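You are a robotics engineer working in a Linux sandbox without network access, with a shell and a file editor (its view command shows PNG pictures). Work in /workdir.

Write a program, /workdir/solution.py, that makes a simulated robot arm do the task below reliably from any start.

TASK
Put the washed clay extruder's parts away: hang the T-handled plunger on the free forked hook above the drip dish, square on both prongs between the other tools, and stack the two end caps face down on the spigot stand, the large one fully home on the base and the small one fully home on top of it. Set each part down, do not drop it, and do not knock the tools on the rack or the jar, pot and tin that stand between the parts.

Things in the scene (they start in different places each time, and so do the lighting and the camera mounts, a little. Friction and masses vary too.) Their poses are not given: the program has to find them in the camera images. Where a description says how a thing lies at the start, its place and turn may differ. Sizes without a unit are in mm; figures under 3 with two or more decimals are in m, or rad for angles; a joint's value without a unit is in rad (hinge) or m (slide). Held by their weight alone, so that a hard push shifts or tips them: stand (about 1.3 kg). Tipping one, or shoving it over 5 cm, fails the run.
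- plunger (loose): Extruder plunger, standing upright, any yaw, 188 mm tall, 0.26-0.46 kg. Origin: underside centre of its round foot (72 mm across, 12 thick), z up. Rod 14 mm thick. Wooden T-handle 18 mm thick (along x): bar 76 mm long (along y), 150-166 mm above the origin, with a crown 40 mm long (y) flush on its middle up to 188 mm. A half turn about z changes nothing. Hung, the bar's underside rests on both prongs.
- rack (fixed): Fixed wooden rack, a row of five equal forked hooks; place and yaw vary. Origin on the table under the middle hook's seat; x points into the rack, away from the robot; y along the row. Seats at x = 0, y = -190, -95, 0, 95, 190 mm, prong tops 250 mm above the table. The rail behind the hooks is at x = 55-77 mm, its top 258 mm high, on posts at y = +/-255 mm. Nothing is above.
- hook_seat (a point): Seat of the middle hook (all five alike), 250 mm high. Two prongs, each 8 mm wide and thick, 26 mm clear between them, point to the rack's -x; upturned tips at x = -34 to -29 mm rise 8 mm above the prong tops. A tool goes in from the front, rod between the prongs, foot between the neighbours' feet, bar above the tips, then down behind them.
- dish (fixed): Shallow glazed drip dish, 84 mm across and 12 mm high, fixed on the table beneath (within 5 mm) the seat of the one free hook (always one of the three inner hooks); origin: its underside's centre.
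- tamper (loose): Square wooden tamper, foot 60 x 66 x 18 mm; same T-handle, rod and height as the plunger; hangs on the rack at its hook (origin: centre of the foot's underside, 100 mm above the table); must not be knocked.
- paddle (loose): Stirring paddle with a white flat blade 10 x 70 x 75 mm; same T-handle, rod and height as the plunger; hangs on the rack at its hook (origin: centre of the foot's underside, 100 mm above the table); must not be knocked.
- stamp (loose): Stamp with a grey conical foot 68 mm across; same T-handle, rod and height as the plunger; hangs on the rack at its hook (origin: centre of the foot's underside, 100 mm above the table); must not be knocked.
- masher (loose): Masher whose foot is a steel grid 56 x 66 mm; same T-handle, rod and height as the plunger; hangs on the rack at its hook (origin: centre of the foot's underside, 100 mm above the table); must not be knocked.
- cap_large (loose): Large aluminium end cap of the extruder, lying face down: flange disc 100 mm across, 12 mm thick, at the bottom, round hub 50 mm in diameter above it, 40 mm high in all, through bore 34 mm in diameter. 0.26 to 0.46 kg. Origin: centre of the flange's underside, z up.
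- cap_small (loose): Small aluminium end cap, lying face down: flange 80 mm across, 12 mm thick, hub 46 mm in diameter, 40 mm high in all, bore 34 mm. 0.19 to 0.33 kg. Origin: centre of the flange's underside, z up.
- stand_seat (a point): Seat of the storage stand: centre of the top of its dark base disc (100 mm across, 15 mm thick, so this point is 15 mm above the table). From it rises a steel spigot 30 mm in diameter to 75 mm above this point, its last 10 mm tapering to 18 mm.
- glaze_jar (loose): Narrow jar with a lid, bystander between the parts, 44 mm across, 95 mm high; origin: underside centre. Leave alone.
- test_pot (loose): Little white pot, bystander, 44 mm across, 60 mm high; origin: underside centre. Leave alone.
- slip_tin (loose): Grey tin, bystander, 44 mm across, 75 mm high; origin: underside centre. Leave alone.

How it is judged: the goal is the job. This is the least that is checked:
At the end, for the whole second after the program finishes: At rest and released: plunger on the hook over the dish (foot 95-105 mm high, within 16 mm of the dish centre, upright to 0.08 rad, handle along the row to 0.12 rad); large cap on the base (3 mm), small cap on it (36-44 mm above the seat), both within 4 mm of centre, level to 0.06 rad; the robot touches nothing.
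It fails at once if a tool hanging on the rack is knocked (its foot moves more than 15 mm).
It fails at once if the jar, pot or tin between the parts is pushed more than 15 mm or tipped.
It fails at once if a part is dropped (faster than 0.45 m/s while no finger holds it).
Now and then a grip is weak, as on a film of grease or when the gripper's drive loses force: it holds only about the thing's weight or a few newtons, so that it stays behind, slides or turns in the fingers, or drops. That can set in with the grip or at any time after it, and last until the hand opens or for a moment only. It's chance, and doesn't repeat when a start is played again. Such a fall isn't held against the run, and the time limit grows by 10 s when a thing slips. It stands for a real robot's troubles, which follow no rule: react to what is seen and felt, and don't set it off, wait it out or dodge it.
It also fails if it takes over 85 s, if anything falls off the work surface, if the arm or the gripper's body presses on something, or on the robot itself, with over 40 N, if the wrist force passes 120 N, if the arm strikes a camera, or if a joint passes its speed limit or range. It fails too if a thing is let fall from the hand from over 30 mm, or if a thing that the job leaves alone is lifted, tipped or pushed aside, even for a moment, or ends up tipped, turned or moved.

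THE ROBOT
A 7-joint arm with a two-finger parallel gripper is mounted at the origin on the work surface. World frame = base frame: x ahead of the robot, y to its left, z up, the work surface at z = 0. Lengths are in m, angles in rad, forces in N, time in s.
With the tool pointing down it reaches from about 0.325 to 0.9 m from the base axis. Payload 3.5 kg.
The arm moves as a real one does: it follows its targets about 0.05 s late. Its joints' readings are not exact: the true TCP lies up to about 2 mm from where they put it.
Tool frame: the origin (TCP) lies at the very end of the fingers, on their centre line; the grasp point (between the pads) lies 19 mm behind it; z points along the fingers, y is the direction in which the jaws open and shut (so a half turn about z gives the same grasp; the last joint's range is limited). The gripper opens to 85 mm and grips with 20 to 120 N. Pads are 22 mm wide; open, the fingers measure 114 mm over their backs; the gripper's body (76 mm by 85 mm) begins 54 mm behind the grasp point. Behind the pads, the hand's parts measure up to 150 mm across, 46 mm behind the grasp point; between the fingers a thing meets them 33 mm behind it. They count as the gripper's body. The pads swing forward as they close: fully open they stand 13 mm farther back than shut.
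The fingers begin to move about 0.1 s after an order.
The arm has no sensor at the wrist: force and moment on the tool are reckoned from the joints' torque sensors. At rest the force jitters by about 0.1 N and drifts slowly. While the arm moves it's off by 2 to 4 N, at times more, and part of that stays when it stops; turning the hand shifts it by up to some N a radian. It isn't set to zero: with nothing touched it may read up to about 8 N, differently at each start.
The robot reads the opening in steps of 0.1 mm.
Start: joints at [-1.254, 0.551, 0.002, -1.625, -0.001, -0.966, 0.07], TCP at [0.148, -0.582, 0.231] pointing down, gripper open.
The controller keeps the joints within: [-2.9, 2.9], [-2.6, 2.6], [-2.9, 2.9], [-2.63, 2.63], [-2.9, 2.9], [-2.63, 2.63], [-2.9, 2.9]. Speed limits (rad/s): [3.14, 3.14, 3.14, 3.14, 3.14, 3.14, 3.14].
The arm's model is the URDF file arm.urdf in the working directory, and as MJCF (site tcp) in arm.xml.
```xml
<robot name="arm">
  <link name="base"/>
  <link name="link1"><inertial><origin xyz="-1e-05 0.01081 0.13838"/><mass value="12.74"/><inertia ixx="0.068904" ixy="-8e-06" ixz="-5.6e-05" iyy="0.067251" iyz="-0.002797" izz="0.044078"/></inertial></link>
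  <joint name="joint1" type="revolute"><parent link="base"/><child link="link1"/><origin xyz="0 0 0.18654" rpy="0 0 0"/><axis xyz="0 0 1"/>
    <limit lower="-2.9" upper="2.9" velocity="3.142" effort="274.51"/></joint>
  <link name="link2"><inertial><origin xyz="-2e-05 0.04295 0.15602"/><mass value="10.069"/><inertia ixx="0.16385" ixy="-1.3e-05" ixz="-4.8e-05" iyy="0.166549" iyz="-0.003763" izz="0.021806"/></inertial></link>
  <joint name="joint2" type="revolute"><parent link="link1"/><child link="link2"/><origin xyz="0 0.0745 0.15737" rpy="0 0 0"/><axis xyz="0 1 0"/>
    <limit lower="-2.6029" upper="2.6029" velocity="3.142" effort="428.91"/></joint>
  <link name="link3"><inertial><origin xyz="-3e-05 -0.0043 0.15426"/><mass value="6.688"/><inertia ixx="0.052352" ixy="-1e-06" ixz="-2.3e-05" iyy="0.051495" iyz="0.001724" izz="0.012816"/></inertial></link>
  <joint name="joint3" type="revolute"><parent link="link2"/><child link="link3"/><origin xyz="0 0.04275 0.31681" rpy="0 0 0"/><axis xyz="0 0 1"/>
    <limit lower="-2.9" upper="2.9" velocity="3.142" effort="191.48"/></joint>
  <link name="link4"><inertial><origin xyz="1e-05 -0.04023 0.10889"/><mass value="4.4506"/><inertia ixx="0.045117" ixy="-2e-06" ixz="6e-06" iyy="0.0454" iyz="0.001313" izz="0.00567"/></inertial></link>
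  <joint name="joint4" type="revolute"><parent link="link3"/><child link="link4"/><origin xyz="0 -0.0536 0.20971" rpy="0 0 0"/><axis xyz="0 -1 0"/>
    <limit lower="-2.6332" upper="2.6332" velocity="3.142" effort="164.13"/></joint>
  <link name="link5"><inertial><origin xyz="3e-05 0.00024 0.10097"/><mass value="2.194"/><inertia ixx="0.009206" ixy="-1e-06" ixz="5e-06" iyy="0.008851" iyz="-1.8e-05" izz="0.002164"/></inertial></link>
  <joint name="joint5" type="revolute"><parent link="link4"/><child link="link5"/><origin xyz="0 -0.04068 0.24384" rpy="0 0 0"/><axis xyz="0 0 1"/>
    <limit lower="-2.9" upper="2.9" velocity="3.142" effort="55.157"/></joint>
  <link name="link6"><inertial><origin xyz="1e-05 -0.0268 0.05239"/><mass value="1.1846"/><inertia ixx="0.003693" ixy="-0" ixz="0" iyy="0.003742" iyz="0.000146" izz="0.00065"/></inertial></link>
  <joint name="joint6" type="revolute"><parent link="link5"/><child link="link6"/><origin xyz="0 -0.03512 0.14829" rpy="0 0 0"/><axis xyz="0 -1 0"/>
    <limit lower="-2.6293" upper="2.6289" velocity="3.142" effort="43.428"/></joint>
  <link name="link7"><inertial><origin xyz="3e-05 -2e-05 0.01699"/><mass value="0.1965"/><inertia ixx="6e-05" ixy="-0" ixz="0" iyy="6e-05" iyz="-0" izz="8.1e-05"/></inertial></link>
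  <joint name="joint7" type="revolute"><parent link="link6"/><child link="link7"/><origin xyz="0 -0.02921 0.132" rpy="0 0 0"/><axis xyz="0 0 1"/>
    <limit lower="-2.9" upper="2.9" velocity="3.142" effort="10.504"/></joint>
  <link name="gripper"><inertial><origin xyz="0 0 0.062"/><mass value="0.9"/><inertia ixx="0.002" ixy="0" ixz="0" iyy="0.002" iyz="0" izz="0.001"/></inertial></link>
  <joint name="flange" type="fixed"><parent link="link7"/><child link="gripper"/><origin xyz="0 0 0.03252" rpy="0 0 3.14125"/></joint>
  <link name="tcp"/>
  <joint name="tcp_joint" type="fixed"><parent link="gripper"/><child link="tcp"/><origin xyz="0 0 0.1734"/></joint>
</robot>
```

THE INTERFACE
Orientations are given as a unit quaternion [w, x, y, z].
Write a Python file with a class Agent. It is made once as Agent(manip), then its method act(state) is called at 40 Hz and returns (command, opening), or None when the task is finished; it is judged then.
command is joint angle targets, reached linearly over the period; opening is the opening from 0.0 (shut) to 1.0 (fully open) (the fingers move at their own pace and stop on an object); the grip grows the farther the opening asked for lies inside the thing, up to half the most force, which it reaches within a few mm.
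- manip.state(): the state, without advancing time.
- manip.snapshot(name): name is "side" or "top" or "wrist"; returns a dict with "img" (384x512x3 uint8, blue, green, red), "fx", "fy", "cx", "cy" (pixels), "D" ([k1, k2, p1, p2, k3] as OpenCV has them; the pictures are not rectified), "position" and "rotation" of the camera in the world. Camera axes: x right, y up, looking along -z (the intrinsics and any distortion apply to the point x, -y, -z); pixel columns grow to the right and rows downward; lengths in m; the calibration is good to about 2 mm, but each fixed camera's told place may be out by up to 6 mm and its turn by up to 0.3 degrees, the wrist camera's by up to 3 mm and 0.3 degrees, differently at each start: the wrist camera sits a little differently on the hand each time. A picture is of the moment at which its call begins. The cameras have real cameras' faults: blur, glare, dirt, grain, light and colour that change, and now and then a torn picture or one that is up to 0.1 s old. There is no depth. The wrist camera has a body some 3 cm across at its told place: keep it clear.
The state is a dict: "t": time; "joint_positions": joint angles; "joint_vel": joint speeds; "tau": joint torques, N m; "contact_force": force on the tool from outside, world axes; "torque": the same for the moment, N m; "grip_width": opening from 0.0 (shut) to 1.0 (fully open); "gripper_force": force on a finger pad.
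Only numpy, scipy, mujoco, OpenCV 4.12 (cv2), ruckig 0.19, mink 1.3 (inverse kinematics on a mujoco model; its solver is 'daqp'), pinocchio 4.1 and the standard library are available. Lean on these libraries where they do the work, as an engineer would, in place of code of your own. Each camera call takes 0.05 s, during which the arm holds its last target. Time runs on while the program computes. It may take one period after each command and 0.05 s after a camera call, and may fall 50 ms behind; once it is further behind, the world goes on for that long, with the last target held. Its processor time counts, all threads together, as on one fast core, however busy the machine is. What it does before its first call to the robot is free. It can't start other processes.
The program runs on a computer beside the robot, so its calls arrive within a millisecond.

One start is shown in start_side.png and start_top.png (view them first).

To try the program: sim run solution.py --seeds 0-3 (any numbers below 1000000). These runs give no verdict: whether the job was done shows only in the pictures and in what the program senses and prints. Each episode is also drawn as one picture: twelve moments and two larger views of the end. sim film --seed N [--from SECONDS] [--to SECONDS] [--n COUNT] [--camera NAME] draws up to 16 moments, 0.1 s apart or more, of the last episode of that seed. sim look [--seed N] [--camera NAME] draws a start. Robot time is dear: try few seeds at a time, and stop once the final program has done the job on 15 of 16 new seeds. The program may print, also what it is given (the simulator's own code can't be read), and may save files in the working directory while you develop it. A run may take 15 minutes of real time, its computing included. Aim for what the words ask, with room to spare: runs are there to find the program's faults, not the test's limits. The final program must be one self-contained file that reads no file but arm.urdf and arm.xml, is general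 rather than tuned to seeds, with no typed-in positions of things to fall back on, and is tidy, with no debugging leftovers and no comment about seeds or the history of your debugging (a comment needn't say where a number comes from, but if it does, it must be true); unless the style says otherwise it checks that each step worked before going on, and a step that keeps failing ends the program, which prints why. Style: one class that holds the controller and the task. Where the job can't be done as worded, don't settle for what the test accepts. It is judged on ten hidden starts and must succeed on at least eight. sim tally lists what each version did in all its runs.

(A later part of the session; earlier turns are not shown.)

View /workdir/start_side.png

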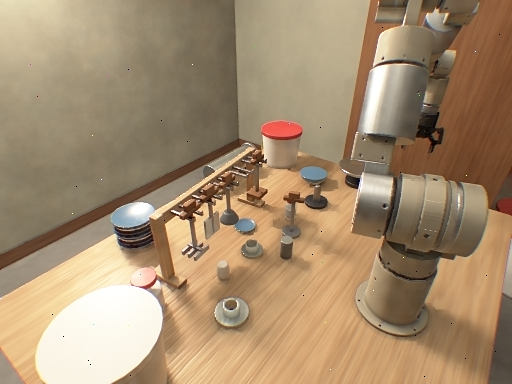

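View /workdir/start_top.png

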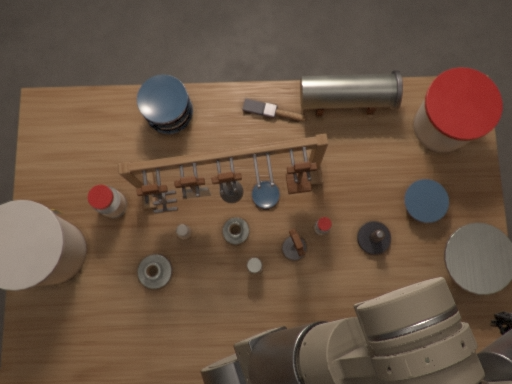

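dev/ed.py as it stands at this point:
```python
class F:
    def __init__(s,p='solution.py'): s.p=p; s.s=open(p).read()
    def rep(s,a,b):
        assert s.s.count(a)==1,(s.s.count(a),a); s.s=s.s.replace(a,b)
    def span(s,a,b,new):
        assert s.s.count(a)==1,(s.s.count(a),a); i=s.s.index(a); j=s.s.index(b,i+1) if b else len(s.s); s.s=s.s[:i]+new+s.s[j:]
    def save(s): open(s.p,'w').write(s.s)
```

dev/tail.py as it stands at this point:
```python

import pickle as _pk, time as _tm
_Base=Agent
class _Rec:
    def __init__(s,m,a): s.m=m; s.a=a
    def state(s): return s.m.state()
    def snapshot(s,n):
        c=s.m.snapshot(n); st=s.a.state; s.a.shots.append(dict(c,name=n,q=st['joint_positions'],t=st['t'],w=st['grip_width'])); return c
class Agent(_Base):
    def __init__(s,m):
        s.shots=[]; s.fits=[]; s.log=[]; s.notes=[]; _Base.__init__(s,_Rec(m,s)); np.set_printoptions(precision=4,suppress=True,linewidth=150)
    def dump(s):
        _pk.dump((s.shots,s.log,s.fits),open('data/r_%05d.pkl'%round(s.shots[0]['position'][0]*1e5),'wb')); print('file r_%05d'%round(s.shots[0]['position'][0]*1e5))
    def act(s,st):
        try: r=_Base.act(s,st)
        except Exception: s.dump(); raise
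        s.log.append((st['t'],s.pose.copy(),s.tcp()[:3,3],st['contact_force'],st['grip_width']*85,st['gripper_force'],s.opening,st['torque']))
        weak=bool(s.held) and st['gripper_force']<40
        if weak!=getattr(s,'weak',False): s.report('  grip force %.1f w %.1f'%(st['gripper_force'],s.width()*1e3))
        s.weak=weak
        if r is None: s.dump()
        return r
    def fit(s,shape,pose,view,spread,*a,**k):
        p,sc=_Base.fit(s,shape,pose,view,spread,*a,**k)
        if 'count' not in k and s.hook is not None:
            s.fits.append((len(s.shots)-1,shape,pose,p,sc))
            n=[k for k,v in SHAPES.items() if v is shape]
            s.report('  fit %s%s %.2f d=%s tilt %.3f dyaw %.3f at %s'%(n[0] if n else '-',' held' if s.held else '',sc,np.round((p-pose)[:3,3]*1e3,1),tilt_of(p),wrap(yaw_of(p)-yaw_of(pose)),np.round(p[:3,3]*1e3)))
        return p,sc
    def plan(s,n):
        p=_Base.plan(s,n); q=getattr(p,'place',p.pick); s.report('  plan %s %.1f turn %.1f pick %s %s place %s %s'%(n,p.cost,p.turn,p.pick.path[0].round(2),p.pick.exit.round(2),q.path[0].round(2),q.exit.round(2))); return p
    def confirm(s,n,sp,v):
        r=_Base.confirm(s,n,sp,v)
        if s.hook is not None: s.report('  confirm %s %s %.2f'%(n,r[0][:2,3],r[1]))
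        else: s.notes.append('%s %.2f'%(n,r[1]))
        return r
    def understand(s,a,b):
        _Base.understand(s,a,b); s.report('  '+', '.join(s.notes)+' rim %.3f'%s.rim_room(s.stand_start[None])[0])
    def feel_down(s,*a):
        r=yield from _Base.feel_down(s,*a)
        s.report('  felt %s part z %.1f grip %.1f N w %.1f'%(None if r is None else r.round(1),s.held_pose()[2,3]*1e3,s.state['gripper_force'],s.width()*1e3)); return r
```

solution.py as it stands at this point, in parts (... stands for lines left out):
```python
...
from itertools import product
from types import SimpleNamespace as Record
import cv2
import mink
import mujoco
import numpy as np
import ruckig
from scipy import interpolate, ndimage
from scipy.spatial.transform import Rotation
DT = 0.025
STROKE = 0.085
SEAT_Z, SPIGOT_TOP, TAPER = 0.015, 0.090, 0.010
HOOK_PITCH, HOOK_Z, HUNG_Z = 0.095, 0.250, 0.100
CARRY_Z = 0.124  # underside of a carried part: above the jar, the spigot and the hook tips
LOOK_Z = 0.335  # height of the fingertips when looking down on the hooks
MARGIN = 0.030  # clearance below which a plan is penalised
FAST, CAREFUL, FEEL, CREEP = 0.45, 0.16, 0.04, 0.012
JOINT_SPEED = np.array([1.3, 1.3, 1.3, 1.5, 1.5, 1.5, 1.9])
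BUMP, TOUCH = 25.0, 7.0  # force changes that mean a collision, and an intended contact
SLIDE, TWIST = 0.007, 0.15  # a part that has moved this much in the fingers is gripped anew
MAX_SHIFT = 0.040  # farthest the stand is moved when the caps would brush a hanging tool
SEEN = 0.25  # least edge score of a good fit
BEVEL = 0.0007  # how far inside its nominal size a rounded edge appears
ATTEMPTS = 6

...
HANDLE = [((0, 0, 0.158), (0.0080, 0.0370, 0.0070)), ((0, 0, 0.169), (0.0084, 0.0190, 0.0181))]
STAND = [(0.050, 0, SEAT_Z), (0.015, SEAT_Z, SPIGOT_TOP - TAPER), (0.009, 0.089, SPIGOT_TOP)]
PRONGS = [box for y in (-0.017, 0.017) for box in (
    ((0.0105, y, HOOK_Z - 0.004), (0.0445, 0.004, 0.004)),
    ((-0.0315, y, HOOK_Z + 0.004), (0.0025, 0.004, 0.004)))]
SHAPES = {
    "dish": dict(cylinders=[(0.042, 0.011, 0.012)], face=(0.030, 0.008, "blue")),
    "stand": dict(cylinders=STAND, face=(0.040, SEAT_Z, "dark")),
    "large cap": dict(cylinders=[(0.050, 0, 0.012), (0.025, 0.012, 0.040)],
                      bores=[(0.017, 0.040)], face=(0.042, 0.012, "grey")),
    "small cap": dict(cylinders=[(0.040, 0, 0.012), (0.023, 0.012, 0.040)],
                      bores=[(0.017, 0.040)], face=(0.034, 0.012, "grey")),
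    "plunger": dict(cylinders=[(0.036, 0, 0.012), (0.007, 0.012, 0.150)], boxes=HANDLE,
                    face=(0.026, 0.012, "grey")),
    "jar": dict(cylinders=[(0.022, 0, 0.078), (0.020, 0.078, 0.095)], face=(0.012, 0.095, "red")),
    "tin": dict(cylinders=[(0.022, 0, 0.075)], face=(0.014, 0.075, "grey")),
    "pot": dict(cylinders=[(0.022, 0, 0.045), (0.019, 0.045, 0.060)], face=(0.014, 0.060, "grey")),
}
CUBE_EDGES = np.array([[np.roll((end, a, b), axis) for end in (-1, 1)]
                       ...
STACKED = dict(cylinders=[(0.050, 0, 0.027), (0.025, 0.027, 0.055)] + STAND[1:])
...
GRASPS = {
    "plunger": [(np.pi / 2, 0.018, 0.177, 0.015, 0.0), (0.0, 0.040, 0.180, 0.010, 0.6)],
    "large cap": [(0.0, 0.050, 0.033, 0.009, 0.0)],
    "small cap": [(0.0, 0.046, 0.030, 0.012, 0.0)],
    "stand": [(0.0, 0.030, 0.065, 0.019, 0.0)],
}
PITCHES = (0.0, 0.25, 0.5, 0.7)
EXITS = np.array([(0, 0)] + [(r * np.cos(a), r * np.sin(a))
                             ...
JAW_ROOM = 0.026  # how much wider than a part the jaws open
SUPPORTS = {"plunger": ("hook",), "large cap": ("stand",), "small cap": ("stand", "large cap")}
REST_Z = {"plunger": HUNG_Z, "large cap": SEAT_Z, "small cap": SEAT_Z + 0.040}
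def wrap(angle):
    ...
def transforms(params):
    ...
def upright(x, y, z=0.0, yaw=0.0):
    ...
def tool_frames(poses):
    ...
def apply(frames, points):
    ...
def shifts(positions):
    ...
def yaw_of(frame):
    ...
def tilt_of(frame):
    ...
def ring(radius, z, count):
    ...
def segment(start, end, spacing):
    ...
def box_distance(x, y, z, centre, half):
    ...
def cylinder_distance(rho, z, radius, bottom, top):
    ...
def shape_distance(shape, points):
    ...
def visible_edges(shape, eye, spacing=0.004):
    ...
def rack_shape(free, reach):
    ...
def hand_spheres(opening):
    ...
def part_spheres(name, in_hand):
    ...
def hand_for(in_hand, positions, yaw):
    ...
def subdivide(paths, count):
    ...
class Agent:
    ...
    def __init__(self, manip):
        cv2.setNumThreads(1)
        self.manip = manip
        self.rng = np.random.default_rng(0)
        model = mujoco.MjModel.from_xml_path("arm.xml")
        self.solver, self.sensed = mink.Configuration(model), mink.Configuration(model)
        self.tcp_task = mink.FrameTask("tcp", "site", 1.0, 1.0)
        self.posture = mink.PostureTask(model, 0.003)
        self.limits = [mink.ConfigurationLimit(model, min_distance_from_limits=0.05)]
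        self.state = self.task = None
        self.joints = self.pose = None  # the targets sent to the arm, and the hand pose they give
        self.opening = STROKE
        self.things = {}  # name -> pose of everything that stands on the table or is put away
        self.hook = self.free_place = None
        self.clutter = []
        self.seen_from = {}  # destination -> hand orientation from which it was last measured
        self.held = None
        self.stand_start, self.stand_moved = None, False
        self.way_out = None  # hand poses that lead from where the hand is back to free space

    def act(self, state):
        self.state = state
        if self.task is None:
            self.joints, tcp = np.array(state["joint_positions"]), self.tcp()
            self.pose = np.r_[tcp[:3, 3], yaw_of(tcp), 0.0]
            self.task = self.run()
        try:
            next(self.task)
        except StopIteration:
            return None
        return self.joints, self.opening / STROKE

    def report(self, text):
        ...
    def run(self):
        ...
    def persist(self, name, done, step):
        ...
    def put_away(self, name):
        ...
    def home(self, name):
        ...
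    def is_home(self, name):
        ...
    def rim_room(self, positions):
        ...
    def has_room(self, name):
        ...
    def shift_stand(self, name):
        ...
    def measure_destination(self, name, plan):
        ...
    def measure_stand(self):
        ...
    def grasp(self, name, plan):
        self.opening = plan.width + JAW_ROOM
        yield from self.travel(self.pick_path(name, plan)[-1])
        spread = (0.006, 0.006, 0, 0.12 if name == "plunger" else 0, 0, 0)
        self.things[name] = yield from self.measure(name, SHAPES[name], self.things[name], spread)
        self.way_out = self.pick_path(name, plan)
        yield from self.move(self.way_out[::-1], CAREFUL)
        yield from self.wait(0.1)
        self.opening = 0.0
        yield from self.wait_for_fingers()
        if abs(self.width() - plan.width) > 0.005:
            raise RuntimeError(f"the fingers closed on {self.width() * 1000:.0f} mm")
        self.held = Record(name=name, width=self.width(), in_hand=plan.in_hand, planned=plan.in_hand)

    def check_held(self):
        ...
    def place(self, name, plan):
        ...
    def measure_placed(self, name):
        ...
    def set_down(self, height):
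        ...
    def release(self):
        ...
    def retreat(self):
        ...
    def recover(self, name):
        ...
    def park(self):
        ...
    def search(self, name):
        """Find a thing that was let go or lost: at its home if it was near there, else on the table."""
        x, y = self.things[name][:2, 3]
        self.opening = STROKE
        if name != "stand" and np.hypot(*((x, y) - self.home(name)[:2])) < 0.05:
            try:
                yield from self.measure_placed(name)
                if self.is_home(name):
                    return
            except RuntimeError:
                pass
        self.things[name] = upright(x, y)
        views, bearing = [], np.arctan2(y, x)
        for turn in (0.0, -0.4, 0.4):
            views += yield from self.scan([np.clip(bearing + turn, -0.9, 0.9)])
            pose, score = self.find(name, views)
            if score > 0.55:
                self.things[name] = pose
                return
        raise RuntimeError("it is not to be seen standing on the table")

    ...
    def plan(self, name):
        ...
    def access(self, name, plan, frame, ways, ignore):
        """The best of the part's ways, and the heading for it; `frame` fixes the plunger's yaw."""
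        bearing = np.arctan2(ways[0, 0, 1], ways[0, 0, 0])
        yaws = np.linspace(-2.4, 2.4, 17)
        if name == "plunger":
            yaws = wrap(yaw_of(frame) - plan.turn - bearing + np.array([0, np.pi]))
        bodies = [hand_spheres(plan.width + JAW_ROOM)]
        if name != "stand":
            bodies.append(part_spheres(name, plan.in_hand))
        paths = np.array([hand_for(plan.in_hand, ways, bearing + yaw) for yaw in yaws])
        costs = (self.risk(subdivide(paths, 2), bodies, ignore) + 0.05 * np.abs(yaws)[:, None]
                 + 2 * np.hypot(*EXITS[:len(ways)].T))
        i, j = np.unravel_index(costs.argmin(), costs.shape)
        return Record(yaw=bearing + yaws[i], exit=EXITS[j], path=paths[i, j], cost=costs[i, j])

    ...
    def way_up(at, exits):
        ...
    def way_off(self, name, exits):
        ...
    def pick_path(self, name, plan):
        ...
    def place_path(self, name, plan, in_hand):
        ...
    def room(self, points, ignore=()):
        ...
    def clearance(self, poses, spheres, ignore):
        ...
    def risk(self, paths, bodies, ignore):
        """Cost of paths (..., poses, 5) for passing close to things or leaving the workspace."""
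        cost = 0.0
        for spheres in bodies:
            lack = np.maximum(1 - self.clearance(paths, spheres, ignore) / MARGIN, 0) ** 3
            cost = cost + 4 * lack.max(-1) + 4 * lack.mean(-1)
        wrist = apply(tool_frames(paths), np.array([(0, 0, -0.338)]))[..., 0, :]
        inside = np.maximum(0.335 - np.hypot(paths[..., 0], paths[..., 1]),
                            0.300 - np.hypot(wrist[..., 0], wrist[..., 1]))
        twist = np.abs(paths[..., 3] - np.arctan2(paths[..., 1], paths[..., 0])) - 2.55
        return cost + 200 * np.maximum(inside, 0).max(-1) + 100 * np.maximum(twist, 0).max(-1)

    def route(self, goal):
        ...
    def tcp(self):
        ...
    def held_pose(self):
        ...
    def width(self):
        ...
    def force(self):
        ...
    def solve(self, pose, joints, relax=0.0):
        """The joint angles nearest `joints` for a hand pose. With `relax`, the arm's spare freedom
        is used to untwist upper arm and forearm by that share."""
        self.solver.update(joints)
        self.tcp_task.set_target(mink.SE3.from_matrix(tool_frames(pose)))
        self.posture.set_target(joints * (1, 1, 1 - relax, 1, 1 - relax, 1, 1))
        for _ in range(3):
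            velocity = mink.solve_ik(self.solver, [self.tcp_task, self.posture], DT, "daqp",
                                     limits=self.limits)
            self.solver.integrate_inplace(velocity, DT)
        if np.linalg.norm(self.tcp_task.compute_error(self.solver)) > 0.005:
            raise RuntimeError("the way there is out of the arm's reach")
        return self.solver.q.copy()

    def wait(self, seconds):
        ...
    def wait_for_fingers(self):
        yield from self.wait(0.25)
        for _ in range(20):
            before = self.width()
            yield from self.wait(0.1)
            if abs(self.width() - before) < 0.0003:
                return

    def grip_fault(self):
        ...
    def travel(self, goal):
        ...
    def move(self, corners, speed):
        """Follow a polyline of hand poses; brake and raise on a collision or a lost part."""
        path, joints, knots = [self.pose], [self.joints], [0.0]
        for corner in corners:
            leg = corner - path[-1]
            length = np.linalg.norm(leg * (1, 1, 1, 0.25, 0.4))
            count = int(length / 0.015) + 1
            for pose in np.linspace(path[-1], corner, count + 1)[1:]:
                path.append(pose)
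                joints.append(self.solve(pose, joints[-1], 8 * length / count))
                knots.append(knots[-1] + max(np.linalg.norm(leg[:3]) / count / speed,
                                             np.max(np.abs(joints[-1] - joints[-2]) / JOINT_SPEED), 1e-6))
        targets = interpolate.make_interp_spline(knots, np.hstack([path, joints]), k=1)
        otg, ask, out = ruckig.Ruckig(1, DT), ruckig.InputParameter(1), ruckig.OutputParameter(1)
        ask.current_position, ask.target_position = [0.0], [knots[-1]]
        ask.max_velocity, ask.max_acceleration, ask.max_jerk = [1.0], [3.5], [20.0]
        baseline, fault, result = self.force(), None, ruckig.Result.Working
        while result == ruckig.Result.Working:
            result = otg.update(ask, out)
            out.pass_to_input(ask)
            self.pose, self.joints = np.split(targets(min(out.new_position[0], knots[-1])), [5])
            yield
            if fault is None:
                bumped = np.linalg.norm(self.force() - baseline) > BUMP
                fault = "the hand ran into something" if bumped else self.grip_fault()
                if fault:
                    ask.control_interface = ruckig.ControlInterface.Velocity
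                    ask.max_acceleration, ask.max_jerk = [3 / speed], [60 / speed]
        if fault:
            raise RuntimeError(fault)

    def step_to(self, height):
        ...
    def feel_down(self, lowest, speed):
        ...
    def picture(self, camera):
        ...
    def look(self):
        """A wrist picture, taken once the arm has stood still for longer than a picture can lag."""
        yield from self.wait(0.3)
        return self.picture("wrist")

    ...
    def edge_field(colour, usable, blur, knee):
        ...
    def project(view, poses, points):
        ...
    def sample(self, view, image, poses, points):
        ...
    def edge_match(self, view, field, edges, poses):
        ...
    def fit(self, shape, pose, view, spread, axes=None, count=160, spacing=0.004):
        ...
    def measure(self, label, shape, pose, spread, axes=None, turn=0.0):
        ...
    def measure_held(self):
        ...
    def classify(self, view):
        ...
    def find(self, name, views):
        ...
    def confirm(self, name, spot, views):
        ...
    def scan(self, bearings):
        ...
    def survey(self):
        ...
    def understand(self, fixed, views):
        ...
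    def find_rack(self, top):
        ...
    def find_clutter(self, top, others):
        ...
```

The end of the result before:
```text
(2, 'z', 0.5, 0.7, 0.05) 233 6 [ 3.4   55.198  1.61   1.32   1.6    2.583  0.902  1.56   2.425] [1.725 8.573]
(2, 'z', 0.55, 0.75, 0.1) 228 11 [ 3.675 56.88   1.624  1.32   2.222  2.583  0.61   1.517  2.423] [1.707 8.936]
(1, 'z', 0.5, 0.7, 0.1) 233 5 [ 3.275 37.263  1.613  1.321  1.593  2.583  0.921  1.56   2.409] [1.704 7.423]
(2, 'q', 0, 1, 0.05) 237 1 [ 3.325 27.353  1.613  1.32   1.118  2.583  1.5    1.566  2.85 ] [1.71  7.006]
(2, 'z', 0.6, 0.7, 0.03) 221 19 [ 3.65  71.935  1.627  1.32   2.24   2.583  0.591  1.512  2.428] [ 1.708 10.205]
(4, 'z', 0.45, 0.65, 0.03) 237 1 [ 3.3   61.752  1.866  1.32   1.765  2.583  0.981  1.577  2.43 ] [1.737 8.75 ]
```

```bash
cd /workdir; python3 - <<'E'
import sys; sys.path.insert(0,'dev')
from ed import F
f=F()
f.rep("        self.posture.set_target(joints *",'''        # Near the wrist's singularity the forearm is kept straight, near the shoulder's the upper arm.
        upper, fore = np.sin(joints[[5, 1]]) ** 2 + 0.02
        self.posture.set_cost(0.003 * (np.array([0, 0, upper, 0, fore, 0, 0]) / np.hypot(upper, fore) + 0.05))
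        self.posture.set_target(joints *''')
f.rep("8 * length / count","16 * length / count")
f.rep("0.300 - np.hypot(wrist","0.315 - np.hypot(wrist")
f.rep(''' + 0.05 * np.abs(yaws)[:, None]
                 + 2''',''' + (0.05 + pitch) * np.abs(yaws)[:, None]
                 + 2''')
f.rep("        costs = (self.risk(subdivide(paths, 2)","        pitch = paths[0, 0, 0, 4]\n        costs = (self.risk(subdivide(paths, 2)")
f.rep("(0.05 + pitch) *","(0.05 + pitch / 2) *")
f.save()
f=F('dev/tail.py')
f.rep("; return p\n    def confirm","""
        b=hand_spheres(p.width+JAW_ROOM); c=part_spheres(n,p.in_hand)
        s.report('  clear pick %.0f %.0f place %.0f %.0f'%tuple(1e3*s.clearance(subdivide(w.path,4),x,ig).min() for w,ig in ((p.pick,(n,)),(q,(n,*SUPPORTS.get(n,())))) for x in (b,c))); return p
    def route(s,g):
        r=_Base.route(s,g); ig=(s.held.name,) if s.held else ()
        c=s.clearance(r,hand_spheres(s.width()),ig).min()
        if s.held: c=min(c,s.clearance(r,part_spheres(s.held.name,s.held.in_hand),ig).min())
        if c<.015: s.report('  ROUTE clearance %.0f'%(c*1e3))
        return r
    def confirm""")
f.save()
E
cat > dev/go.sh <<'E'
cd /workdir; cat solution.py dev/tail.py > dev/dbg.py; for s in $@; do sim run dev/dbg.py --seeds $s; done > /tmp/last.txt; cat /tmp/last.txt >> /tmp/all.txt
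grep -v -E 'felt None|printed:|drawn|[0-9] run$' /tmp/last.txt | sed 's/^ *//; s/peaks.*: {/{/; s/ tilt 0.000//; s/ dyaw -*0.000//'
E
bash dev/go.sh 1 19 21-22
```

```text
seed 1: ran (55.42 s, 0.94 s of it while the program computed)
{'wrist_N': 12.99, 'joint_speed': 0.6}
5.4 s    dish 1.07, stand 1.10, large cap 0.91, small cap 1.06, small cap 0.00, plunger 0.79, plunger 0.54, jar 1.14, tin 1.03, pot 0.85 rim 0.001
5.4 s    plan plunger 0.4 turn 1.6 pick [0.48 0.4  0.16 1.96 0.  ] [-0.04  0.  ] place [0.59 0.03 0.26 1.56 0.  ] [0. 0.]
5.4 s    clear pick 41 21 place 23 44
7.8 s    fit - 0.62 d=[ 0.1 -2.3  0.8] dyaw -0.003 at [594.  29.   1.]
9.5 s    fit plunger 0.62 d=[ 1.5 -2.7  0. ] dyaw -0.008 at [482. 401.   0.]
13.1 s    fit plunger held 0.58 d=[-0.9  1.   2.7] tilt 0.001 at [446. 402. 127.]
15.2 s    fit plunger held 0.61 d=[-0.4 -0.3 -3.5] tilt 0.001 at [493.  29. 122.]
17.7 s    felt [-3.2  2.4  9.2] part z 100.3 grip 62.6 N w 16.9
19.4 s    fit plunger 0.59 d=[ 0.3 -0.4  0. ] dyaw 0.001 at [594.  28. 100.]
19.4 s  plunger: in place
19.4 s  stand: too close to the hanging tools, drawing it out
19.4 s    plan stand 0.6 turn 0.0 pick [ 0.52 -0.1   0.05 -0.18  0.5 ] [-0.04  0.  ] place [ 0.52 -0.1   0.05 -0.18  0.5 ] [-0.04  0.  ]
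19.4 s    clear pick 23 26 place 23 26
21.3 s    fit stand 0.79 d=[0.1 0.9 0. ] at [511. -93.   0.]
24.6 s    felt [0.3 1.1 7.5] part z 1.0 grip 60.7 N w 28.4
26.7 s    fit stand 0.78 d=[0.3 1.2 0. ] at [496. -93.   0.]
26.7 s  stand: in place
26.7 s    plan large cap 10.1 turn 0.0 pick [ 0.54 -0.37  0.02 -1.5   0.25] [-0.05  0.05] place [ 0.5  -0.09  0.04 -0.79  0.25] [-0.04  0.  ]
26.7 s    clear pick 35 -4 place 16 14
28.1 s    fit stand 0.75 d=[1.4 0.1 0. ] at [498. -93.   0.]
29.5 s    fit large cap 0.68 d=[3.4 1.2 0. ] at [ 542. -367.    0.]
33.4 s    fit large cap held 0.56 d=[ 1.5 -0.8 -0. ] tilt 0.001 at [ 494. -318.  124.]
35.2 s    fit large cap held 0.52 d=[ 0.1 -0.2  0.3] tilt 0.001 at [462. -93. 125.]
38.6 s    felt [ 0.2  1.8 13.5] part z 16.0 grip 63.6 N w 47.5
40.7 s    fit large cap 0.59 d=[-1.1  0.  -0.4] at [496. -93.  15.]
41.0 s    fit - 0.55 d=[0.2 0.1 0. ] at [498. -93.   0.]
41.0 s  large cap: in place
41.0 s    plan small cap 1.1 turn 0.0 pick [0.47 0.16 0.02 1.22 0.5 ] [0. 0.] place [ 0.5  -0.09  0.07 -0.18  0.5 ] [0. 0.]
41.0 s    clear pick 21 24 place 35 23
42.5 s    fit - 0.60 d=[-2.  -0.2  0. ] at [496. -93.   0.]
44.4 s    fit small cap 0.64 d=[-1.  -1.4  0. ] at [467. 153.   0.]
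47.9 s    fit small cap held 0.54 d=[-1.3  1.3 -2.9] tilt 0.002 at [465. 153. 121.]
50.0 s    fit small cap held 0.53 d=[-0.3 -0.9  1.5] at [496. -93. 125.]
52.4 s    felt [-1.4 -1.4  8. ] part z 55.6 grip 61.9 N w 43.4
54.1 s    fit small cap 0.50 d=[-1.2 -0.1 -1.2] at [495. -93.  54.]
54.1 s  small cap: in place
54.1 s  all parts are put away
file r_23303
seed 19: ran (50.1 s, 0.9 s of it while the program computed)
{'wrist_N': 13.37, 'joint_speed': 0.6}
5.6 s    dish 1.25, stand 1.03, large cap 1.11, small cap 1.03, plunger 0.89, plunger 0.00, jar 1.14, tin 1.14, pot 0.94 rim 0.079
5.6 s    plan plunger 0.2 turn 1.6 pick [0.54 0.27 0.16 1.76 0.  ] [0. 0.] place [ 0.63 -0.16  0.26 -1.74  0.  ] [0. 0.]
5.6 s    clear pick 111 39 place 23 45
8.0 s    fit - 0.63 d=[ 0.6 -0.3  0.6] dyaw -0.015 at [ 629. -160.    1.]
10.5 s    fit plunger 0.63 d=[-1.3 -0.6  0. ] dyaw 0.034 at [540. 267.   0.]
14.0 s    fit plunger held 0.54 d=[-0.  -0.2  1.5] at [539. 266. 125.]
16.8 s    fit plunger held 0.56 d=[-0.2  0.5 -3.4] tilt 0.001 at [ 530. -141.  122.]
19.4 s    felt [-1.8  4.2  8.7] part z 99.1 grip 59.8 N w 16.9
21.1 s    fit plunger 0.57 d=[ 0.5 -1.4  0. ] dyaw -0.010 at [ 629. -161.  100.]
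21.1 s  plunger: in place
21.1 s  stand: in place
21.1 s    plan large cap 0.0 turn 0.0 pick [0.51 0.15 0.02 0.28 0.  ] [0. 0.] place [ 0.43 -0.33  0.04 -0.65  0.  ] [0. 0.]
21.1 s    clear pick 33 51 place 59 59
22.9 s    fit stand 0.68 d=[ 0.  -0.7  0. ] at [ 435. -333.    0.]
24.8 s    fit large cap 0.68 d=[-1.2  0.2  0. ] at [510. 146.   0.]
28.3 s    fit large cap held 0.50 d=[-0.8  0.3 -0.9] tilt 0.001 at [509. 146. 123.]
30.5 s    fit large cap held 0.54 d=[0.9 0.3 0.6] tilt 0.001 at [ 435. -332.  125.]
33.9 s    felt [ 2.1 -0.6  7.2] part z 15.5 grip 63.0 N w 47.0
35.8 s    fit large cap 0.62 d=[ 0.4 -0.8  0.6] at [ 435. -334.   16.]
36.2 s    fit - 0.59 d=[ 0.1 -0.3  0. ] at [ 435. -333.    0.]
36.2 s  large cap: in place
36.2 s    plan small cap 0.6 turn 0.0 pick [ 0.58 -0.05  0.02 -0.09  0.5 ] [-0.04  0.  ] place [ 0.44 -0.34  0.07 -0.65  0.5 ] [0. 0.]
36.2 s    clear pick 26 35 place 68 71
37.8 s    fit - 0.60 d=[0.5 0.4 0. ] at [ 435. -333.    0.]
39.3 s    fit small cap 0.63 d=[-0.7  0.9  0. ] at [570. -51.   0.]
42.9 s    fit small cap held 0.55 d=[-0.3  0.9 -2.3] tilt 0.001 at [534. -50. 121.]
44.5 s    fit small cap held 0.48 d=[ 0.9  1.4 -0.1] tilt 0.001 at [ 436. -332.  124.]
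47.1 s    felt [-2.6  0.3  7.4] part z 54.0 grip 61.8 N w 43.7
48.8 s    fit small cap 0.51 d=[-0.1  0.1 -2.5] at [ 435. -333.   53.]
48.8 s  small cap: in place
48.8 s  all parts are put away
file r_26660
seed 21: ran (52.42 s, 0.69 s of it while the program computed)
{'wrist_N': 12.42, 'joint_speed': 0.6}
5.5 s    dish 1.16, stand 1.12, large cap 1.09, small cap 1.00, plunger 0.85, jar 1.14, tin 1.02, pot 0.84 rim 0.049
5.5 s    plan plunger 0.2 turn 1.6 pick [ 0.56 -0.27  0.16 -2.57  0.  ] [0. 0.] place [0.67 0.01 0.26 1.41 0.  ] [0. 0.]
5.5 s    clear pick 41 33 place 23 45
7.8 s    fit - 0.57 d=[-0.5  5.   1.5] dyaw -0.009 at [670.  14.   2.]
10.6 s    fit plunger 0.68 d=[-1.5  4.   0. ] dyaw -0.010 at [ 559. -265.    0.]
14.1 s    fit plunger held 0.56 d=[-1.4  0.4  1.3] tilt 0.001 at [ 557. -264.  125.]
17.1 s    fit plunger held 0.58 d=[-0.3  0.5 -2. ] tilt 0.001 at [571.  30. 125.]
19.6 s    felt [-0.6  0.7  7.8] part z 100.3 grip 62.5 N w 16.9
21.3 s    fit plunger 0.57 d=[0.7 0.2 0. ] dyaw -0.004 at [671.  14. 100.]
21.3 s  plunger: in place
21.3 s  stand: in place
21.3 s    plan large cap 0.1 turn 0.0 pick [0.58 0.19 0.02 2.12 0.  ] [0. 0.] place [ 0.52 -0.09  0.04 -1.07  0.  ] [0. 0.]
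21.3 s    clear pick 27 35 place 30 47
23.7 s    fit stand 0.71 d=[-1.9  1.7  0. ] at [520. -90.   0.]
26.0 s    fit large cap 0.70 d=[-1.7  4.   0. ] at [574. 196.   0.]
29.5 s    fit large cap held 0.57 d=[ 0.4  0.9 -0.3] tilt 0.001 at [574. 197. 124.]
32.0 s    fit large cap held 0.55 d=[-0.5  0.8 -0.5] tilt 0.001 at [520. -89. 124.]
35.3 s    felt [-1.   0.9  9. ] part z 15.9 grip 62.9 N w 47.3
37.2 s    fit large cap 0.64 d=[-0.4 -0.9  1.1] at [520. -91.  16.]
37.6 s    fit - 0.63 d=[-0.4 -0.5  0. ] at [520. -90.   0.]
37.6 s  large cap: in place
37.6 s    plan small cap 0.3 turn 0.0 pick [0.55 0.42 0.02 3.06 0.  ] [0. 0.] place [ 0.52 -0.09  0.07 -1.07  0.  ] [0. 0.]
37.6 s    clear pick 21 30 place 33 59
40.4 s    fit small cap 0.69 d=[-3.8  3.7  0. ] at [547. 428.   0.]
44.0 s    fit small cap held 0.57 d=[-0.4  1.3 -1.2] at [547. 429. 123.]
47.0 s    fit small cap held 0.55 d=[0.4 0.6 0.7] tilt 0.001 at [520. -90. 126.]
49.4 s    felt [-1.1 -0.4  7. ] part z 55.6 grip 62.2 N w 43.9
51.1 s    fit small cap 0.50 d=[-0.   0.2 -0.3] at [520. -90.  55.]
51.1 s  small cap: in place
51.1 s  all parts are put away
file r_26487
seed 22: ran (70.43 s, 1.16 s of it while the program computed)
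{'wrist_N': 20.51, 'joint_speed': 0.6}
5.5 s    dish 1.19, stand 1.04, large cap 1.09, small cap 0.94, plunger 0.87, jar 1.01, tin 1.06, pot 0.76 rim -0.008
5.5 s    plan plunger 0.5 turn 1.6 pick [0.53 0.17 0.16 2.11 0.  ] [-0.04  0.  ] place [ 0.6  -0.09  0.26 -1.52  0.  ] [0. 0.]
5.5 s    clear pick 20 31 place 23 45
7.7 s    fit - 0.57 d=[-1.5  3.9 -0.7] dyaw 0.007 at [600. -83.  -1.]
10.2 s    fit plunger 0.58 d=[1.4 1.9 0. ] dyaw -0.040 at [527. 176.   0.]
13.8 s    fit plunger held 0.58 d=[ 1.8 -0.1 -0.8] tilt 0.001 at [493. 176. 123.]
16.4 s    fit plunger held 0.52 d=[ 0.3  1.2 -0.7] tilt 0.001 at [500. -89. 122.]
18.9 s    felt [-2.  -0.   7.7] part z 99.1 grip 61.2 N w 16.9
20.6 s    fit plunger 0.58 d=[ 0.3 -2.   0. ] dyaw 0.002 at [601. -85. 100.]
20.6 s  plunger: in place
20.6 s  stand: too close to the hanging tools, drawing it out
20.6 s    plan stand 1.0 turn 0.0 pick [ 0.56 -0.3   0.05  0.1   0.7 ] [-0.02  0.02] place [ 0.56 -0.3   0.05  0.1   0.7 ] [-0.02  0.02]
20.6 s    clear pick 28 5 place 28 5
23.6 s    fit stand 0.78 d=[-0.7  1.   0. ] at [ 545. -298.    0.]
27.4 s    felt [-4.4  1.7 13.2] part z 0.7 grip 61.2 N w 28.4
29.4 s    fit stand 0.80 d=[ 1.5 -1.2  0. ] at [ 522. -310.    0.]
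29.4 s  stand: in place
29.4 s    plan large cap 1.7 turn 0.0 pick [ 0.42 -0.03  0.02 -0.07  0.25] [0. 0.] place [ 0.52 -0.31  0.04 -0.54  0.25] [-0.04  0.  ]
29.4 s    clear pick 59 69 place 22 10
31.3 s    fit stand 0.79 d=[-1.  -0.4  0. ] at [ 521. -311.    0.]
32.8 s    fit large cap 0.65 d=[-0.6  0.1  0. ] at [421. -31.   0.]
35.5 s  large cap: the hand ran into something
38.3 s    felt [-2.   0.5 11.4] part z 3.5 grip 64.5 N w 47.3
41.4 s    confirm large cap [ 0.4223 -0.0322] 1.02
41.4 s    plan large cap 1.5 turn 0.0 pick [ 0.42 -0.03  0.02 -0.08  0.25] [0. 0.] place [ 0.52 -0.31  0.04 -0.54  0.25] [-0.04  0.  ]
41.4 s    clear pick 60 70 place 23 11
43.3 s    fit stand 0.80 d=[-0. -0.  0.] at [ 521. -311.    0.]
44.7 s    fit large cap 0.65 d=[-1.2  0.2  0. ] at [421. -32.   0.]
48.2 s    fit large cap held 0.58 d=[-0.6 -1.3 -2.7] tilt 0.002 at [419. -33. 121.]
50.1 s    fit large cap held 0.58 d=[ 0.3 -0.3  1.8] tilt 0.003 at [ 485. -311.  125.]
53.7 s    felt [ 1.5 -0.7  9.2] part z 14.7 grip 63.1 N w 47.5
55.7 s    fit large cap 0.57 d=[ 0.8 -0.6 -0.5] at [ 522. -311.   14.]
56.0 s    fit - 0.60 d=[ 0.1 -0.3  0. ] at [ 521. -311.    0.]
56.0 s  large cap: in place
56.0 s    plan small cap 0.9 turn 0.0 pick [0.54 0.39 0.02 0.63 0.25] [-0.04  0.  ] place [ 0.52 -0.31  0.07 -0.54  0.25] [0. 0.]
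56.0 s    clear pick 25 19 place 23 21
58.6 s    fit small cap 0.70 d=[-1.6  1.5  0. ] at [541. 394.   0.]
62.2 s    fit small cap held 0.57 d=[ 0.5 -1.5 -2.1] tilt 0.001 at [506. 392. 122.]
64.8 s    fit small cap held 0.45 d=[ 0.5  1.4 -0.5] at [ 521. -310.  124.]
67.4 s    felt [-2.2  2.  15.1] part z 53.2 grip 64.7 N w 43.3
69.1 s    fit small cap 0.41 d=[ 1.3 -1.6  2. ] at [ 523. -313.   57.]
69.1 s  small cap: in place
69.1 s  all parts are put away
file r_23753
```

```bash
cd /workdir; cat > dev/lg.py <<'E'
import pickle,numpy as np,sys
np.set_printoptions(precision=1,suppress=True,linewidth=150)
S,L,F=pickle.load(open('data/r_%s.pkl'%sys.argv[1],'rb'))
for t,p,x,f,w,g,o,tq in [l for l in L if float(sys.argv[2])<l[0]<float(sys.argv[3])][::int(sys.argv[4])]: print('%.2f'%t,p[:3]*1e3,(x-p[:3])*1e3,f,'%.1f %.1f'%(w,g))
E
python3 dev/lg.py 23753 33.9 35.6 2; ls -t pics | head -3
```

```text
33.92 [423.7 -31.1  25.7] [-0.7 -0.2  0.3] [ 0.1 -3.6 -2.4] 76.0 0.0
33.98 [423.7 -31.1  24.7] [-0.9 -0.2 -1.2] [-0.2 -2.4 -3. ] 76.0 0.0
34.02 [423.7 -31.1  24.3] [-0.8 -0.2 -1.7] [-2.  -3.3 -2.2] 76.0 0.0
34.08 [423.7 -31.1  24.3] [-0.4 -0.2 -1.4] [-0.9 -2.  -1.1] 76.0 0.0
34.12 [423.7 -31.1  24.3] [ 0.  -0.2 -0.7] [-0.1 -2.8 -3.6] 76.0 0.0
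34.17 [423.7 -31.1  24.3] [ 0.4 -0.2 -0.1] [ 0.4 -1.8 -3.4] 76.0 0.0
34.23 [423.7 -31.1  24.3] [ 0.7 -0.2  0.4] [ 0.1 -1.  -3.4] 76.0 0.0
34.27 [423.7 -31.1  24.3] [ 0.7 -0.2  0.6] [-0.3 -1.1 -3.2] 76.0 0.0
34.33 [423.7 -31.1  24.3] [ 0.7 -0.2  0.6] [-0.3 -1.2 -4.1] 73.7 0.0
34.38 [423.7 -31.1  24.3] [ 0.6 -0.2  0.6] [ 0.3 -1.8 -3.5] 66.8 0.0
34.42 [423.7 -31.1  24.3] [ 0.6 -0.2  0.6] [ 0.2 -2.1 -3.4] 59.7 0.0
34.48 [423.7 -31.1  24.3] [ 0.7 -0.   0.7] [ 1.8  1.  -3.5] 52.3 0.5
34.52 [423.7 -31.1  24.3] [ 1.  -0.4  1.3] [ 0.  -2.8 -2.6] 47.8 61.5
34.58 [423.7 -31.1  24.3] [ 1.1 -0.3  1.2] [-3.   0.1 17.3] 47.8 63.2
34.62 [423.7 -31.1  24.3] [ 1.1 -0.3  1.3] [-1.6 -1.6  5.5] 47.8 62.1
34.67 [423.7 -31.1  24.3] [ 1.1 -0.3  1.2] [-1.4 -2.1  5.8] 47.8 62.2
34.73 [423.7 -31.1  24.8] [ 1.1 -0.3  0.8] [-1.3 -1.7  7.2] 47.8 62.3
34.77 [423.7 -31.1  26.1] [ 1.1 -0.3 -0.5] [ 0.3 -3.2 -0.2] 47.8 61.7
34.83 [423.7 -31.1  28.5] [ 0.7 -0.1 -2.8] [ 1.4 -3.2 -8.5] 47.7 62.2
34.88 [423.7 -31.1  32.4] [-1.  -0.  -5.7] [ 1.1 -1.4 -9.9] 47.7 62.3
34.92 [423.7 -31.1  37.6] [-1.8 -0.  -8.2] [  0.6  -3.4 -11.6] 47.7 62.3
34.98 [423.7 -31.1  44.1] [ -1.9   0.4 -10.2] [-0.9 -2.7 -8.9] 47.7 62.3
35.02 [423.7 -31.1  51.5] [ -1.7   0.7 -11.4] [ 2.4 -1.7 -8.8] 47.7 62.3
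35.08 [423.7 -31.1  59.4] [ -1.4   0.7 -11.8] [ 1.1 -3.6 -9.2] 47.7 62.3
35.12 [423.7 -31.1  67.4] [ -1.2   0.6 -11.5] [-0.8 -3.9 -8.1] 47.7 62.3
35.17 [423.7 -31.1  75.4] [ -0.9   0.6 -11. ] [ 1.6 -2.9 -9.3] 47.7 62.3
35.23 [423.7 -31.1  83.4] [ -0.7   0.6 -10.5] [-1.5 -4.3 -7.6] 47.7 62.3
35.27 [423.7 -31.1  91.4] [ -0.7   0.6 -10.2] [-0.3 -1.1 -7.5] 47.7 62.3
35.33 [423.7 -31.1  99.4] [ -0.8   0.5 -10.1] [ 0.5 -3.  -8.3] 47.7 61.9
35.38 [423.7 -31.1 107.3] [-0.9  0.5 -9.9] [  2.2  -3.1 -14.8] 47.3 66.7
35.42 [423.7 -31.1 111.5] [-1.2  0.5 -6.2] [  0.9  -2.9 -10.2] 47.3 63.4
35.48 [423.7 -31.1 111.7] [-0.3  0.5  1.2] [-1.1 -5.5 -5.5] 47.3 63.5
35.52 [423.7 -31.1 111.8] [2.  0.6 5.3] [ 2.4 -2.  -5.3] 47.3 63.5
35.58 [423.7 -31.1 112.2] [1.8 0.6 3.4] [ 1.8 -1.3 -7.2] 47.3 63.4
film_15_22.png
film_15_21.png
film_13_19.png
```

```bash
cd /workdir; python3 - <<'E'
import sys; sys.path.insert(0,'dev')
from ed import F
f=F()
f.rep('''                bumped = np.linalg.norm(self.force() - baseline) > BUMP
''','''                bumped = np.linalg.norm(self.force() - baselines, axis=1).min() > BUMP
''')
f.rep("baseline, fault, result = self.force(), None,","baselines, fault, result = [self.force(), self.free_force], None,")
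f.rep('''        yield from self.wait(0.3)
        return self.picture''','''        yield from self.wait(0.3)
        self.free_force = self.force()
        return self.picture''')
f.rep("            self.task = self.run()","            self.free_force, self.task = self.force(), self.run()")
f.rep("        self.opening = STROKE\n        self.things","        self.free_force = None  # the force last read with the hand in free space\n        self.opening = STROKE\n        self.things")
f.rep('''        yield from self.wait(0.1)
        baseline = self.force()
''','''        readings = []
        for _ in range(6):
            yield
            readings.append(self.force())
        baseline = np.mean(readings, axis=0)
''')
f.rep("BUMP, TOUCH = 25.0, 7.0","BUMP, TOUCH = 25.0, 8.0")
f.save()
E
cat > dev/inj.py <<'E'

_Dbg=Agent
class Agent(_Dbg):
    done=(); until=-1; t0=None
    def place(s,n,p):
        if n in WHO and n not in s.done: s.done+=(n,); s.t0=s.state['t']+WHO[n]
        yield from _Dbg.place(s,n,p)
    def act(s,st):
        r=_Dbg.act(s,st)
        if s.t0 and st['t']>s.t0 and s.held: s.t0=None; s.until=st['t']+.3; s.w=(s.held.width+.006)/STROKE; s.report('  INJECT at %s'%s.held_pose()[:3,3])
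        return (r[0],s.w) if r and st['t']<s.until else r
E
cat > dev/goi.sh <<'E'
cd /workdir; (cat solution.py dev/tail.py; echo "WHO=$2"; cat dev/inj.py) > dev/dbgi.py; sim run dev/dbgi.py --seeds $1 > /tmp/last.txt
grep -v -E 'felt None|printed:|[0-9] run$|clear pick' /tmp/last.txt | sed 's/^ *//; s/peaks.*: {/{/; s/ tilt 0.000//; s/ dyaw -*0.000//'
E
bash dev/goi.sh 7-8 "{'plunger':.6,'large cap':.6,'small cap':.6}"
```

```text
seed 7: ran (31.24 s, 1.07 s of it while the program computed)
{'wrist_N': 2.78, 'joint_speed': 0.6}
5.5 s    dish 1.20, stand 1.12, large cap 0.99, small cap 1.03, plunger 0.90, jar 1.15, tin 1.05, pot 0.87 rim 0.048
5.5 s    plan plunger 3.0 turn 0.0 pick [ 0.53 -0.01  0.17  0.52  0.7 ] [-0.02  0.02] place [ 0.62  0.13  0.27 -0.12  0.7 ] [0. 0.]
7.8 s    fit - 0.66 d=[-1.   1.6  1.3] dyaw 0.004 at [613. 136.   1.]
7.8 s  plunger: the way there is out of the arm's reach
10.2 s    confirm plunger [0.6541 0.2781] 0.43
10.2 s    confirm plunger [ 0.5266 -0.0106] 0.56
10.2 s    confirm plunger [0.6823 0.2417] 0.34
10.2 s    plan plunger 2.9 turn 0.0 pick [ 0.53 -0.01  0.17  0.49  0.7 ] [-0.02  0.02] place [ 0.62  0.14  0.27 -0.11  0.7 ] [0. 0.]
12.4 s    fit - 0.65 d=[0.3 0.1 0.2] at [614. 136.   1.]
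12.4 s  plunger: the way there is out of the arm's reach
14.6 s    confirm plunger [0.6546 0.2794] 0.41
14.6 s    confirm plunger [ 0.5264 -0.0106] 0.56
14.6 s    confirm plunger [0.6826 0.2409] 0.30
14.6 s    plan plunger 2.9 turn 0.0 pick [ 0.53 -0.01  0.17  0.49  0.7 ] [-0.02  0.02] place [ 0.62  0.14  0.27 -0.11  0.7 ] [0. 0.]
16.7 s    fit - 0.64 d=[-0.2  0.1 -0.2] dyaw -0.001 at [614. 136.   1.]
16.7 s  plunger: the way there is out of the arm's reach
19.0 s    confirm plunger [0.6577 0.2867] 0.39
19.0 s    confirm plunger [ 0.5265 -0.0106] 0.57
19.0 s    confirm plunger [0.6834 0.2413] 0.35
19.0 s    plan plunger 2.9 turn 0.0 pick [ 0.53 -0.01  0.17  0.49  0.7 ] [-0.02  0.02] place [ 0.62  0.14  0.27 -0.11  0.7 ] [0. 0.]
21.1 s    fit - 0.64 d=[ 0.2 -0.   0.1] at [614. 136.   1.]
21.1 s  plunger: the way there is out of the arm's reach
23.4 s    confirm plunger [0.6569 0.2779] 0.38
23.4 s    confirm plunger [ 0.5263 -0.0105] 0.57
23.4 s    confirm plunger [0.6846 0.2411] 0.34
23.4 s    plan plunger 2.9 turn 0.0 pick [ 0.53 -0.01  0.17  0.49  0.7 ] [-0.02  0.02] place [ 0.62  0.14  0.27 -0.11  0.7 ] [0. 0.]
25.5 s    fit - 0.64 d=[-0.2  0.  -0.1] dyaw -0.001 at [614. 136.   1.]
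25.5 s  plunger: the way there is out of the arm's reach
27.8 s    confirm plunger [0.6542 0.2768] 0.43
27.8 s    confirm plunger [ 0.5263 -0.0103] 0.58
27.8 s    confirm plunger [0.6847 0.2408] 0.36
27.8 s    plan plunger 2.9 turn 0.0 pick [ 0.53 -0.01  0.17  0.49  0.7 ] [-0.02  0.02] place [ 0.62  0.14  0.27 -0.11  0.7 ] [0. 0.]
29.9 s    fit - 0.64 d=[ 0.2 -0.3 -0.1] dyaw 0.003 at [614. 136.   1.]
29.9 s  plunger: the way there is out of the arm's reach
29.9 s  stopping: gave up on the plunger after 6 attempts: the way there is out of the arm's reach
file r_22982
seed 8: ran (81.5 s, 1.12 s of it while the program computed)
{'wrist_N': 17.63, 'joint_speed': 0.6}
5.4 s    dish 1.22, stand 1.08, large cap 1.06, small cap 0.94, small cap 0.48, plunger 0.94, jar 1.07, tin 1.00, pot 0.79 rim 0.057
5.4 s    plan plunger 0.2 turn 1.6 pick [0.51 0.06 0.16 1.17 0.  ] [0. 0.] place [0.63 0.09 0.26 1.68 0.  ] [0. 0.]
7.8 s    fit - 0.53 d=[0.4 2.  2.1] dyaw 0.002 at [630.  90.   2.]
8.9 s    fit plunger 0.58 d=[0.4 0.1 0. ] dyaw 0.012 at [506.  59.   0.]
12.4 s    fit plunger held 0.53 d=[ 0.3  0.2 -0.2] tilt 0.001 at [505.  60. 124.]
13.1 s    INJECT at [0.525  0.0748 0.1252]
13.2 s    grip force 0.0 w 19.3
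13.6 s    fit plunger held 0.14 d=[ -2.3   5.2 -30.6] tilt 0.001 at [529.  84.  96.]
14.0 s    fit plunger held 0.18 d=[  3.3  12.1 -17.2] tilt 0.001 at [534.  91. 109.]
14.3 s    fit plunger held 0.20 d=[ 1.2 14.3 -2.6] tilt 0.001 at [532.  93. 123.]
14.3 s  plunger: the plunger is not seen where it should be
14.3 s    grip force 0.0 w 0.0
17.3 s    confirm plunger [0.6427 0.2044] 0.43
17.3 s    confirm plunger [0.708 0.112] 0.00
17.3 s    confirm plunger [ 0.7168 -0.1101] 0.33
18.5 s    confirm plunger [0.5305 0.0794] 0.70
18.5 s    confirm plunger [ 0.5676 -0.4813] 0.37
18.5 s    confirm plunger [ 0.7168 -0.1087] 0.33
18.5 s    plan plunger 1.1 turn 0.0 pick [0.53 0.08 0.17 0.22 0.  ] [0. 0.] place [0.63 0.09 0.27 0.11 0.  ] [0. 0.]
20.1 s    fit - 0.46 d=[-0.9  0.2 -0.7] at [629.  90.   1.]
21.2 s    fit plunger 0.42 d=[-0.   1.8  0. ] dyaw -0.001 at [530.  81.   0.]
24.7 s    fit plunger held 0.43 d=[ 0.5  0.3 -0.2] tilt 0.001 at [530.  81. 124.]
25.6 s    fit plunger held 0.44 d=[-0.2 -0.1 -0. ] at [529.  80. 125.]
28.2 s    felt [-3.1  0.6 10.1] part z 100.5 grip 62.5 N w 38.4
29.9 s    fit plunger 0.30 d=[ 0.4 -0.3  0. ] at [629.  90. 100.]
29.9 s  plunger: in place
29.9 s  stand: in place
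29.9 s    plan large cap 0.1 turn 0.0 pick [ 0.4  -0.13  0.02 -0.32  0.  ] [0. 0.] place [ 0.51 -0.36  0.04 -0.92  0.  ] [0. 0.]
31.8 s    fit stand 0.68 d=[1.4 1.7 0. ] at [ 512. -361.    0.]
33.3 s    fit large cap 0.61 d=[-0.1  0.6  0. ] at [ 404. -133.    0.]
36.8 s    fit large cap held 0.47 d=[ 0.1  0.3 -0.6] tilt 0.001 at [ 404. -133.  123.]
37.4 s    INJECT at [ 0.3473 -0.2544  0.1238]
37.5 s    grip force 1.5 w 49.4
38.1 s  large cap: it slipped out of the fingers
38.1 s    grip force 0.0 w 17.4
38.9 s    fit large cap 0.47 d=[  0.2   0.1 -10.6] at [ 512. -361.    4.]
39.3 s    fit stand 0.67 d=[-0.1 -0.1  0. ] at [ 512. -361.    0.]
40.8 s    confirm large cap [ 0.3184 -0.3962] 0.96
40.8 s    plan large cap 0.1 turn 0.0 pick [ 0.32 -0.4   0.02 -0.89  0.  ] [0. 0.] place [ 0.51 -0.36  0.04 -0.91  0.  ] [0. 0.]
42.4 s    fit stand 0.69 d=[-0.  0.  0.] at [ 512. -361.    0.]
43.7 s    fit large cap 0.63 d=[0.7 0.9 0. ] at [ 319. -395.    0.]
47.2 s    fit large cap held 0.56 d=[ 0.4 -0.1 -0.1] tilt 0.001 at [ 319. -395.  124.]
48.9 s    fit large cap held 0.55 d=[ 0.1 -0.1  0.3] tilt 0.002 at [ 511. -363.  123.]
52.4 s    felt [-0.9  2.6 11.1] part z 16.1 grip 63.2 N w 47.4
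54.3 s    fit large cap 0.57 d=[ 0.1 -0.6  0.9] at [ 512. -362.   16.]
54.6 s    fit - 0.54 d=[ 0.1 -0.2  0. ] at [ 512. -362.    0.]
54.6 s  large cap: in place
54.6 s    plan small cap 0.9 turn 0.0 pick [0.42 0.42 0.02 0.79 0.5 ] [-0.02 -0.02] place [ 0.52 -0.36  0.07 -0.61  0.5 ] [0. 0.]
56.2 s    fit - 0.54 d=[0.3 0.6 0. ] at [ 512. -361.    0.]
58.9 s    fit small cap 0.58 d=[-1.4  1.   0. ] at [411. 419.   0.]
62.5 s    fit small cap held 0.55 d=[ 0.1  0.3 -2.3] tilt 0.001 at [386. 394. 121.]
63.1 s    INJECT at [0.4638 0.3261 0.122 ]
63.3 s    grip force 1.6 w 46.5
63.8 s  small cap: it slipped out of the fingers
63.8 s    grip force 0.0 w 7.0
65.9 s    confirm small cap [0.5202 0.1822] 0.93
65.9 s    confirm small cap [0.6422 0.2143] 0.61
65.9 s    plan small cap 1.5 turn 0.0 pick [ 0.52  0.18  0.02 -0.56  0.25] [-0.   -0.04] place [ 0.51 -0.36  0.07 -0.61  0.25] [0. 0.]
68.0 s    fit - 0.54 d=[ 0.1 -0.4  0. ] at [ 513. -361.    0.]
70.0 s    fit small cap 0.60 d=[-1.1  2.3  0. ] at [519. 184.   0.]
73.6 s    fit small cap held 0.55 d=[0.2 0.7 0.2] tilt 0.001 at [519. 149. 124.]
75.8 s    fit small cap held 0.41 d=[ 1.3  1.8 -1.1] tilt 0.003 at [ 512. -361.  123.]
78.5 s    felt [-2.3  0.7  9.5] part z 54.3 grip 62.6 N w 43.7
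80.2 s    fit small cap 0.45 d=[ 0.2 -0.3 -0.9] at [ 513. -362.   54.]
80.2 s  small cap: in place
80.2 s  all parts are put away
file r_26498
seed 7 drawn, picture: /workdir/pics/film_17_7.png
seed 8 drawn, picture: /workdir/pics/film_17_8.png
```

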